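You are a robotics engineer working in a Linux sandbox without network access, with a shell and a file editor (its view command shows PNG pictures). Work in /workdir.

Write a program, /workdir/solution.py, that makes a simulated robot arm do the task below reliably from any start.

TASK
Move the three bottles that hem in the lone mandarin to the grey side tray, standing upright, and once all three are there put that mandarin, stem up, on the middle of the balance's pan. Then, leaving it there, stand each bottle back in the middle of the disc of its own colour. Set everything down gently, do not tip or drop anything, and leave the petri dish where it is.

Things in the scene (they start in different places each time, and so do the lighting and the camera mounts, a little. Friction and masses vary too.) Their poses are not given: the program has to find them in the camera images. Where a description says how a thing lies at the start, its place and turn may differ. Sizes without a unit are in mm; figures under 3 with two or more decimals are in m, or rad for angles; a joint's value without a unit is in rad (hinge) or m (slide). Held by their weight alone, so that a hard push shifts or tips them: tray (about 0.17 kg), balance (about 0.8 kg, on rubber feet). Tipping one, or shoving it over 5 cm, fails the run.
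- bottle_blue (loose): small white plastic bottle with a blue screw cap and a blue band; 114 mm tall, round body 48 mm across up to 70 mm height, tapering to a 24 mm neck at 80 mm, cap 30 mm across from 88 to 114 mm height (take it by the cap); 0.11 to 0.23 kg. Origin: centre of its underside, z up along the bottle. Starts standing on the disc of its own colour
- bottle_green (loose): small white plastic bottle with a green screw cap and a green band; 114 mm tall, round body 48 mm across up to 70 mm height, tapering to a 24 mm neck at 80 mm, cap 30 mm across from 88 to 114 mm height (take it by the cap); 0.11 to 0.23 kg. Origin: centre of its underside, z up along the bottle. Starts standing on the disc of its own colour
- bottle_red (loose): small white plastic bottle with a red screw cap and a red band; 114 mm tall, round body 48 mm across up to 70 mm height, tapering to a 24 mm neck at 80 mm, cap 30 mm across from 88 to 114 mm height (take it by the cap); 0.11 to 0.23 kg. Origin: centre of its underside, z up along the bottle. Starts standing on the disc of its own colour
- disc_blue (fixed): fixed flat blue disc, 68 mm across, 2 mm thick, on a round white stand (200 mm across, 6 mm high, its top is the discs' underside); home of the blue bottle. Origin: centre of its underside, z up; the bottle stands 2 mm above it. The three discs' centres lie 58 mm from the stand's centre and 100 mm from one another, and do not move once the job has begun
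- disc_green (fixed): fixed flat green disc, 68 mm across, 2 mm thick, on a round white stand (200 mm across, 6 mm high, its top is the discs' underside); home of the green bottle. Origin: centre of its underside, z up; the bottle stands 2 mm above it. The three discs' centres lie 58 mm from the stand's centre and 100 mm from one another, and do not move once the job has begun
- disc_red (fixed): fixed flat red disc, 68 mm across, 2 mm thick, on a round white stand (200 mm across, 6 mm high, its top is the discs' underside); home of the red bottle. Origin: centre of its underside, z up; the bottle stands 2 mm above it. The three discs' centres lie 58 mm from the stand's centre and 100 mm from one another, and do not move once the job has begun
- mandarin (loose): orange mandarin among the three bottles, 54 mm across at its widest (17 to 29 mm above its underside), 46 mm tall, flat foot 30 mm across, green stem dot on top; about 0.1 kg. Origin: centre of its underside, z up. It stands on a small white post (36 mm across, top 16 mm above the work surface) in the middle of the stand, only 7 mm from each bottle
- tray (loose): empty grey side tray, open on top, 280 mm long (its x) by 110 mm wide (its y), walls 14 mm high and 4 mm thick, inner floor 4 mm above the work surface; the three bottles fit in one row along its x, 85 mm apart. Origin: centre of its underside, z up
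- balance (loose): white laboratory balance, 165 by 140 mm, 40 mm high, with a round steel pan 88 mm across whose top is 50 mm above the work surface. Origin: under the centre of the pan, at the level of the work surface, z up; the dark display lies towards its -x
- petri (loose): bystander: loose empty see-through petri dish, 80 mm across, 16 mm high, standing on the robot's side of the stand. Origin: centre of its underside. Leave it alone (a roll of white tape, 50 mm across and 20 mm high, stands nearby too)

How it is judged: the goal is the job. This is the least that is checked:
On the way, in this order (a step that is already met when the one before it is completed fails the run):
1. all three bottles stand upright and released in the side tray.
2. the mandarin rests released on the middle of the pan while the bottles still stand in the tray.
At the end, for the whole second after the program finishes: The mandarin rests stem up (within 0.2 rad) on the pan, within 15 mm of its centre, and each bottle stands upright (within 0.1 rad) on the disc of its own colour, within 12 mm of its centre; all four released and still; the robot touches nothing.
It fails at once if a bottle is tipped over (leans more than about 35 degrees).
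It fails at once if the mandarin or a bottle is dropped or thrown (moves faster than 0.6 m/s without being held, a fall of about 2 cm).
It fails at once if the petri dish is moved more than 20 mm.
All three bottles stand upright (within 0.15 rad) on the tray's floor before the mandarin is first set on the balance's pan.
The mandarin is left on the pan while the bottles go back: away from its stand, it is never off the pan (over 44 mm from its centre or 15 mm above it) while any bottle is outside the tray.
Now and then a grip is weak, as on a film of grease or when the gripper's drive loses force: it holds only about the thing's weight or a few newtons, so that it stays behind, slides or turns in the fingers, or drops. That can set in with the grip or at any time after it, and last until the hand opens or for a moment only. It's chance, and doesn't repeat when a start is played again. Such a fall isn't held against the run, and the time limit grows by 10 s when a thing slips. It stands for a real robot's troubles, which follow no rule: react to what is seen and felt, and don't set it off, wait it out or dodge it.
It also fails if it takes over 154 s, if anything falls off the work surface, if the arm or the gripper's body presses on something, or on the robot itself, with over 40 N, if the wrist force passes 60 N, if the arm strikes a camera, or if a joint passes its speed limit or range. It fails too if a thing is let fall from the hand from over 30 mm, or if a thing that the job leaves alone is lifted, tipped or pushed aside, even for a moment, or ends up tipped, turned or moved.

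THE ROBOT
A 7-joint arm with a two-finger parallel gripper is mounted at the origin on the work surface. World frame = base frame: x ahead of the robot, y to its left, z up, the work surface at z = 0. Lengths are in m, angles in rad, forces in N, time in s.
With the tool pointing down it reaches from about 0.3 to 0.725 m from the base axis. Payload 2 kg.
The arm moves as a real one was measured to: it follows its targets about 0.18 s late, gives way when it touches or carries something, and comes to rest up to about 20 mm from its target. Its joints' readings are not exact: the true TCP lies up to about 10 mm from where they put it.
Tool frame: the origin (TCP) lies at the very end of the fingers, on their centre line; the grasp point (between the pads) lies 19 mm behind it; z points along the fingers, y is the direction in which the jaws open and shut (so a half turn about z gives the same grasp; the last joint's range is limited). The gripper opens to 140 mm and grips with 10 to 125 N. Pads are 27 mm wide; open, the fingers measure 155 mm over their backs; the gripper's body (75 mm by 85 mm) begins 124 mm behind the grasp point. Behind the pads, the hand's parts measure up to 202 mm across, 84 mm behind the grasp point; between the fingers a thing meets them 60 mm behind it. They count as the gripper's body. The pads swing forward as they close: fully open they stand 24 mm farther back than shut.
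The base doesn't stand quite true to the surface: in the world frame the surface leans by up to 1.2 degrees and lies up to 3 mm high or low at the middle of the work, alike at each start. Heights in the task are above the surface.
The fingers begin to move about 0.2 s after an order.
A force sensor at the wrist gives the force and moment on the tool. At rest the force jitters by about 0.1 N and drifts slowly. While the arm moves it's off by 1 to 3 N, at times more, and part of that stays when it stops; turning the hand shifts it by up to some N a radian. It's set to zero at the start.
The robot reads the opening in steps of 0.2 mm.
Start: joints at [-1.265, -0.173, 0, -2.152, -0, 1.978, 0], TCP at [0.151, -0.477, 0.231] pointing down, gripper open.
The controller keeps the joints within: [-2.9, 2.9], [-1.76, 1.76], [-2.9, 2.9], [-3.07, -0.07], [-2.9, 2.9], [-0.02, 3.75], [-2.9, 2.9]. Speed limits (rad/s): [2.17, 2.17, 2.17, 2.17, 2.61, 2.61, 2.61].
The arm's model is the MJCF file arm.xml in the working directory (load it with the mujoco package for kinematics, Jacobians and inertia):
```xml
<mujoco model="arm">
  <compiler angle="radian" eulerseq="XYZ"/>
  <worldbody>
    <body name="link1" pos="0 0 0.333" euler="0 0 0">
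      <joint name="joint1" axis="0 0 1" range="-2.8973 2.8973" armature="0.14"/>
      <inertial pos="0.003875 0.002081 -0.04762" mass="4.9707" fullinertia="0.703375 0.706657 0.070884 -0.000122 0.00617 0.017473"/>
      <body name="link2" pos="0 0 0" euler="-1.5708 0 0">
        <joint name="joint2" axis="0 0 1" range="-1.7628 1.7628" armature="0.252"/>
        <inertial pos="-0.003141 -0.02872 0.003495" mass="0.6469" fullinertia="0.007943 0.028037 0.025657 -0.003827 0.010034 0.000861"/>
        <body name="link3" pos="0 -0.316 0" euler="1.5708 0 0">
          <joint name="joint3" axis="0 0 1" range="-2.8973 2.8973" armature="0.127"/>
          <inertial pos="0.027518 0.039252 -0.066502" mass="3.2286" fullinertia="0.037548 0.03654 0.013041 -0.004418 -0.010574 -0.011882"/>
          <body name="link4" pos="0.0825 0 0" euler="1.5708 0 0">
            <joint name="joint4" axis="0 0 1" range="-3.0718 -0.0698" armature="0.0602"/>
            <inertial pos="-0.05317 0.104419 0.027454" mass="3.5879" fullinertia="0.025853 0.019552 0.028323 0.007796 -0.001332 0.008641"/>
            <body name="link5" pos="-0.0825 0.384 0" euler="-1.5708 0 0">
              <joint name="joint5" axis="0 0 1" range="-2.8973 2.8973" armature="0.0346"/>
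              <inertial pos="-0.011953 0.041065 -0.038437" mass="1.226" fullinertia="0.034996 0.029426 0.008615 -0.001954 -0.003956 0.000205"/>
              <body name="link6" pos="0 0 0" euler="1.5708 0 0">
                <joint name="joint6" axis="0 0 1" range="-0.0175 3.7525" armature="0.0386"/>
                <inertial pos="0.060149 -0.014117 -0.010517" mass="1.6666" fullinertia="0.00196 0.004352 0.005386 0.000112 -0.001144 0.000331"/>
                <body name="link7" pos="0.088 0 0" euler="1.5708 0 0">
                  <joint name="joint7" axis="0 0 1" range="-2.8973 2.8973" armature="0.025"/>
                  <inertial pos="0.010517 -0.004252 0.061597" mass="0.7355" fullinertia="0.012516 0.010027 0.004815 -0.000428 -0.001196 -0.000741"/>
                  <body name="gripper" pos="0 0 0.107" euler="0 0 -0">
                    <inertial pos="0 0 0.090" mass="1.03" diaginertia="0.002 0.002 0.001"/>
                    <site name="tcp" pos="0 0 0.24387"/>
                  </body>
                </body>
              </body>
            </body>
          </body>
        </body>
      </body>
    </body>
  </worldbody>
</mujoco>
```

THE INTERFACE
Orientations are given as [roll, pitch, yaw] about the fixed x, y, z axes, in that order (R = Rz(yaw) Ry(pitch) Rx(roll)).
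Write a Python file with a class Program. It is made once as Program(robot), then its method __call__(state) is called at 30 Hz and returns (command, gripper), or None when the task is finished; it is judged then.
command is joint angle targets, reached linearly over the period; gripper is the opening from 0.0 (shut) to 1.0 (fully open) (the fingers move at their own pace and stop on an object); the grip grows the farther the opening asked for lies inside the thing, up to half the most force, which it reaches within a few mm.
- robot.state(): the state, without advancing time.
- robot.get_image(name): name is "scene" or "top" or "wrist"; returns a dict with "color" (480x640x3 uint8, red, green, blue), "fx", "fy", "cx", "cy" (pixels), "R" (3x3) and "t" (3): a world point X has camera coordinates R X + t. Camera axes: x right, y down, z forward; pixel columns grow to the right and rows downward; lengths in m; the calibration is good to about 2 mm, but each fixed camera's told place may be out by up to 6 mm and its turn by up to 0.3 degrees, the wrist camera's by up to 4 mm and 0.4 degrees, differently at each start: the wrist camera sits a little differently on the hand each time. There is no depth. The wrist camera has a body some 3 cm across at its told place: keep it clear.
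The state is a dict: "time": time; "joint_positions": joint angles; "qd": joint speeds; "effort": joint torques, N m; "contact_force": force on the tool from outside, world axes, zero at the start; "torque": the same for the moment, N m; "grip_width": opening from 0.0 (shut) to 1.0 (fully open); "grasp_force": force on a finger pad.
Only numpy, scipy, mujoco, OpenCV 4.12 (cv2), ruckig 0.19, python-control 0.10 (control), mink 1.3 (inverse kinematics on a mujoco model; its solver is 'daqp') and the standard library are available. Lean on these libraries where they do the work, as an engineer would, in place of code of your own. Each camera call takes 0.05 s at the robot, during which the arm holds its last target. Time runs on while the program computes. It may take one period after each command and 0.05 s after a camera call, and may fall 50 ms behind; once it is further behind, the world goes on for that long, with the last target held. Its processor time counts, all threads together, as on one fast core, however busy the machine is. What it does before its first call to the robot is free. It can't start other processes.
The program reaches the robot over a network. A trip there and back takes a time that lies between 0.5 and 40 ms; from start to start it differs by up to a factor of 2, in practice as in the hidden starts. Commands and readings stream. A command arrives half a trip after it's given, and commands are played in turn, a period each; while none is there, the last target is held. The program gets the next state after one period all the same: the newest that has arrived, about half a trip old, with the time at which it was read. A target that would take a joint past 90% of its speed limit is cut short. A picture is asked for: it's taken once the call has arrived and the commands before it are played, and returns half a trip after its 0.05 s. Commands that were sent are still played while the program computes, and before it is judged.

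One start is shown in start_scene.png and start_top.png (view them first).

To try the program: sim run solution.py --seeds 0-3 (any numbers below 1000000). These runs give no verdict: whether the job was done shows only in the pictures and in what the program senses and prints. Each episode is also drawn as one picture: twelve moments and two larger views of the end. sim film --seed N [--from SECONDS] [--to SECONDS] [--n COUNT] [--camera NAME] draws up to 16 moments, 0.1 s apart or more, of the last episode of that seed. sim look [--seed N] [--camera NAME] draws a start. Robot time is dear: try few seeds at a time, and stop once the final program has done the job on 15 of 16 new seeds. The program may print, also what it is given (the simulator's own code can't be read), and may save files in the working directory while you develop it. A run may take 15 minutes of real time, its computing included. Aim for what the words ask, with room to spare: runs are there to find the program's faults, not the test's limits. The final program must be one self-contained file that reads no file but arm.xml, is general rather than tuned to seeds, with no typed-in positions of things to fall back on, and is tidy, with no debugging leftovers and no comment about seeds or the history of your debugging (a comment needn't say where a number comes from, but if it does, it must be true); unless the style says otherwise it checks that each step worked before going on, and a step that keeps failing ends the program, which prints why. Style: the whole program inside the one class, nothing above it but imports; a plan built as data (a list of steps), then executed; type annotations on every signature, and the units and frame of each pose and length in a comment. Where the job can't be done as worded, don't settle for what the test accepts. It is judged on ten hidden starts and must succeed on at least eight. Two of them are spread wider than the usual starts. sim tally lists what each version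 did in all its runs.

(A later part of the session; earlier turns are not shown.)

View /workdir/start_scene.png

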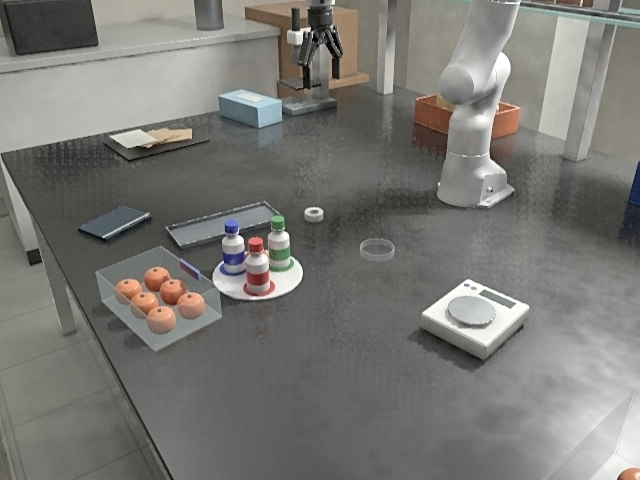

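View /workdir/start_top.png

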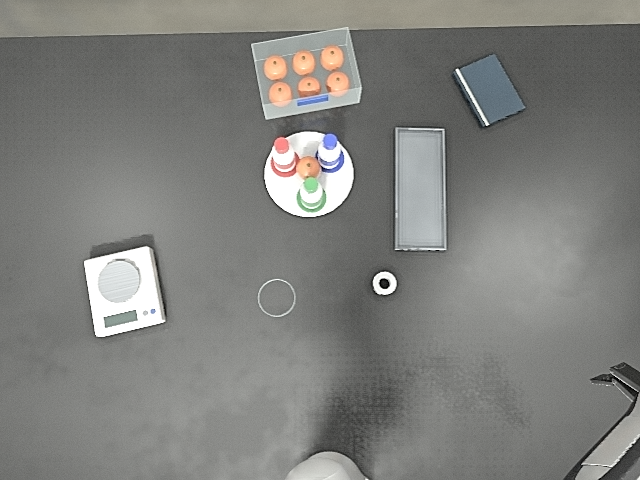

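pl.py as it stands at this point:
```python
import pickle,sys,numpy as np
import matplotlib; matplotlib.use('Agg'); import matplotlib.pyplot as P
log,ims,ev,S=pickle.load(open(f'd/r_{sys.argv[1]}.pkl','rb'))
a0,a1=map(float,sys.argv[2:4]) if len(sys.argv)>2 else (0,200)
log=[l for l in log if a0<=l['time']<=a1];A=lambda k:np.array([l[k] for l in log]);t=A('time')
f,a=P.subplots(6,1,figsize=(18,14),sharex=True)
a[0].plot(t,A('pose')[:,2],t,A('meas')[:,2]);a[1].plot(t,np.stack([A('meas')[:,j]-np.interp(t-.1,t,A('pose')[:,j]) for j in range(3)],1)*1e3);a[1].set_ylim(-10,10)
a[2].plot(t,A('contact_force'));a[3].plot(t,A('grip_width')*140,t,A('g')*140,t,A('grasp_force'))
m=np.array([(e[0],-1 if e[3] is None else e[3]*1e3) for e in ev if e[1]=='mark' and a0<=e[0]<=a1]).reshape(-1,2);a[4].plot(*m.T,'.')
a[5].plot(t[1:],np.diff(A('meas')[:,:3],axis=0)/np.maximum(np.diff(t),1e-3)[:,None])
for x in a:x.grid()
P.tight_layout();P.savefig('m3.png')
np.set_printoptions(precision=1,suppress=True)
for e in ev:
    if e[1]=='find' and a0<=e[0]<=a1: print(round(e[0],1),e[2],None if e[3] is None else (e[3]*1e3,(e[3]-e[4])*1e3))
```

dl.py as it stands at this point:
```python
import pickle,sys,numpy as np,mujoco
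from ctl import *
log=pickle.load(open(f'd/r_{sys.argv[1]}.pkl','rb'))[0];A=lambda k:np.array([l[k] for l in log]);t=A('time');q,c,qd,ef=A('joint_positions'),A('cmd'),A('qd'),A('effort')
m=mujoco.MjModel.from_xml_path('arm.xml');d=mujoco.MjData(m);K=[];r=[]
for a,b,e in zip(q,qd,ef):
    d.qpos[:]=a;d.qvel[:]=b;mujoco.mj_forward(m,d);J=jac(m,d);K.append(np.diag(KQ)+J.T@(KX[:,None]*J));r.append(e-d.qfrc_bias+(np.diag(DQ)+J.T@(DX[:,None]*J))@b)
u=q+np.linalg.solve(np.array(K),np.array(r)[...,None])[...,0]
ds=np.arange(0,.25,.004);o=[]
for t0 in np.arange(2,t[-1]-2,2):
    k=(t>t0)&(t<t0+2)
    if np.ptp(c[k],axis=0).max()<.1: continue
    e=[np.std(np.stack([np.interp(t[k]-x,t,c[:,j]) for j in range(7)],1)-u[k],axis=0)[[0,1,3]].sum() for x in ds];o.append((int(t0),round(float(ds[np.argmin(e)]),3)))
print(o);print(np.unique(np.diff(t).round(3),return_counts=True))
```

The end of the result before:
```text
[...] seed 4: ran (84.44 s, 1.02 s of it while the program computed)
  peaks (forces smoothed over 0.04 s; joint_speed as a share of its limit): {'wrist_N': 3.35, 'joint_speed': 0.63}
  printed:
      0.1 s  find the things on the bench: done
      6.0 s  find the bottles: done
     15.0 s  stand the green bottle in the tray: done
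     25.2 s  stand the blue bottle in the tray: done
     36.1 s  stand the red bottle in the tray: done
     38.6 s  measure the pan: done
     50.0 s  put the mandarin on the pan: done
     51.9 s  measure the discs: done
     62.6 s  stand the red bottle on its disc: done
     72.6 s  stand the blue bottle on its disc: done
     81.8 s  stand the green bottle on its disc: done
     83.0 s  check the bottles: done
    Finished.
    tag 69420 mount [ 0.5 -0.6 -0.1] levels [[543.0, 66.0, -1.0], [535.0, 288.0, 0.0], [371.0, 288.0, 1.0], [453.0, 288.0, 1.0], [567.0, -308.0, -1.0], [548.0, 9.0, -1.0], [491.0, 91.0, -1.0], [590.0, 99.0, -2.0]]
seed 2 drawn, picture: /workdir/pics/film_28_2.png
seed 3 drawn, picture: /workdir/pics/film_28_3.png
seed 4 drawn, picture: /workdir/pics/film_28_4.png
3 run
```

```bash
cd /workdir; python pl.py 88484; python dl.py 88484; cat > sheet.py <<'E'
import pickle,sys,cv2,numpy as np
log,ims,ev,S=pickle.load(open(f'd/r_{sys.argv[1]}.pkl','rb'));a,b=map(float,sys.argv[2:4]);n=int(sys.argv[4]) if len(sys.argv)>4 else 12
I=[i for i in ims if a<=i[0]<=b];I=[I[int(k)] for k in np.unique(np.linspace(0,len(I)-1,n).round())];T=[]
for t,nm,v in I:
    im=cv2.imdecode(v[0],1)[...,::-1].copy();cv2.putText(im,f'{t:.2f} {nm}',(5,25),0,.8,(0,255,255),2);T.append(cv2.resize(im,None,fx=.75,fy=.75,interpolation=3))
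while len(T)%4:T.append(T[0]*0)
cv2.imwrite('m.png',np.vstack([np.hstack(T[i:i+4]) for i in range(0,len(T),4)]))
E
python sheet.py 88484 46 58
```

View /workdir/m3.png

View /workdir/m.png

```text
6.1 blue (array([700. , -49. ,   9.8]), array([-1.2,  2.1,  0. ]))
16.2 blue (array([462.4, 390.3,   9.7]), array([ 1.2, -0.8, -0.1]))
18.4 red (array([ 617.3, -107.6,   10. ]), array([-0.1, -0.6,  0.2]))
28.7 red (array([380.9, 398.1,  10.2]), array([ 1.3, -1.5, -0.1]))
31.3 green (array([ 708.9, -151.7,    9.4]), array([-0. ,  1. , -0.4]))
43.9 green (array([543.9, 381.4,   8.8]), array([ 1.2, -1.1,  0.2]))
48.7 mandarin (array([ 676.3, -102.7,   17.8]), array([1.1, 2.2, 0. ]))
56.8 mandarin (array([ 648.5, -165.5,    9.8]), array([-0.5,  0.1,  0. ]))
65.5 mandarin (array([ 593.2, -409. ,   54.3]), array([ 0.4,  0.2, -0.6]))
69.5 green (array([544.2, 381.4,   8.2]), array([ 0.3,  0. , -0.6]))
80.8 green (array([ 706.3, -151.6,    9.8]), array([-0.1,  1.1,  0.7]))
83.4 red (array([380.6, 398.1,  10.8]), array([-0.2, -0. ,  0.6]))
93.6 red (array([ 616.6, -105.8,   11.2]), array([-0.2,  1.6,  0.4]))
95.9 blue (array([462.4, 390.2,   9.4]), array([ 0.1, -0. , -0.3]))
106.5 blue (array([700.7, -51.1,   9.7]), array([0.1, 1.6, 0. ]))
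107.5 red (array([ 617.1, -105.3,   11.2]), array([ 0.4,  0.6, -0. ]))
107.5 green (array([ 706.4, -152.5,    9.7]), array([ 0.1, -0.9, -0.1]))
107.5 blue (array([701.8, -53.1,   9.6]), array([ 1.1, -2. , -0. ]))
[(2, 0.096), (4, 0.1), (6, 0.1), (8, 0.104), (10, 0.104), (12, 0.1), (14, 0.096), (16, 0.096), (18, 0.096), (20, 0.104), (22, 0.104), (24, 0.1), (26, 0.096), (28, 0.096), (30, 0.096), (32, 0.1), (34, 0.1), (36, 0.108), (38, 0.104), (42, 0.096), (44, 0.096), (46, 0.096), (48, 0.096), (54, 0.092), (56, 0.092), (58, 0.1), (60, 0.104), (64, 0.1), (66, 0.096), (68, 0.096), (70, 0.096), (72, 0.096), (74, 0.104), (76, 0.112), (78, 0.096), (80, 0.1), (82, 0.096), (84, 0.1), (86, 0.1), (88, 0.1), (90, 0.1), (92, 0.1), (94, 0.096), (96, 0.096), (98, 0.104), (100, 0.1), (104, 0.096)]
(array([0.03, 0.08, 0.09, 0.75]), array([2845,  106,   33,    1]))
```

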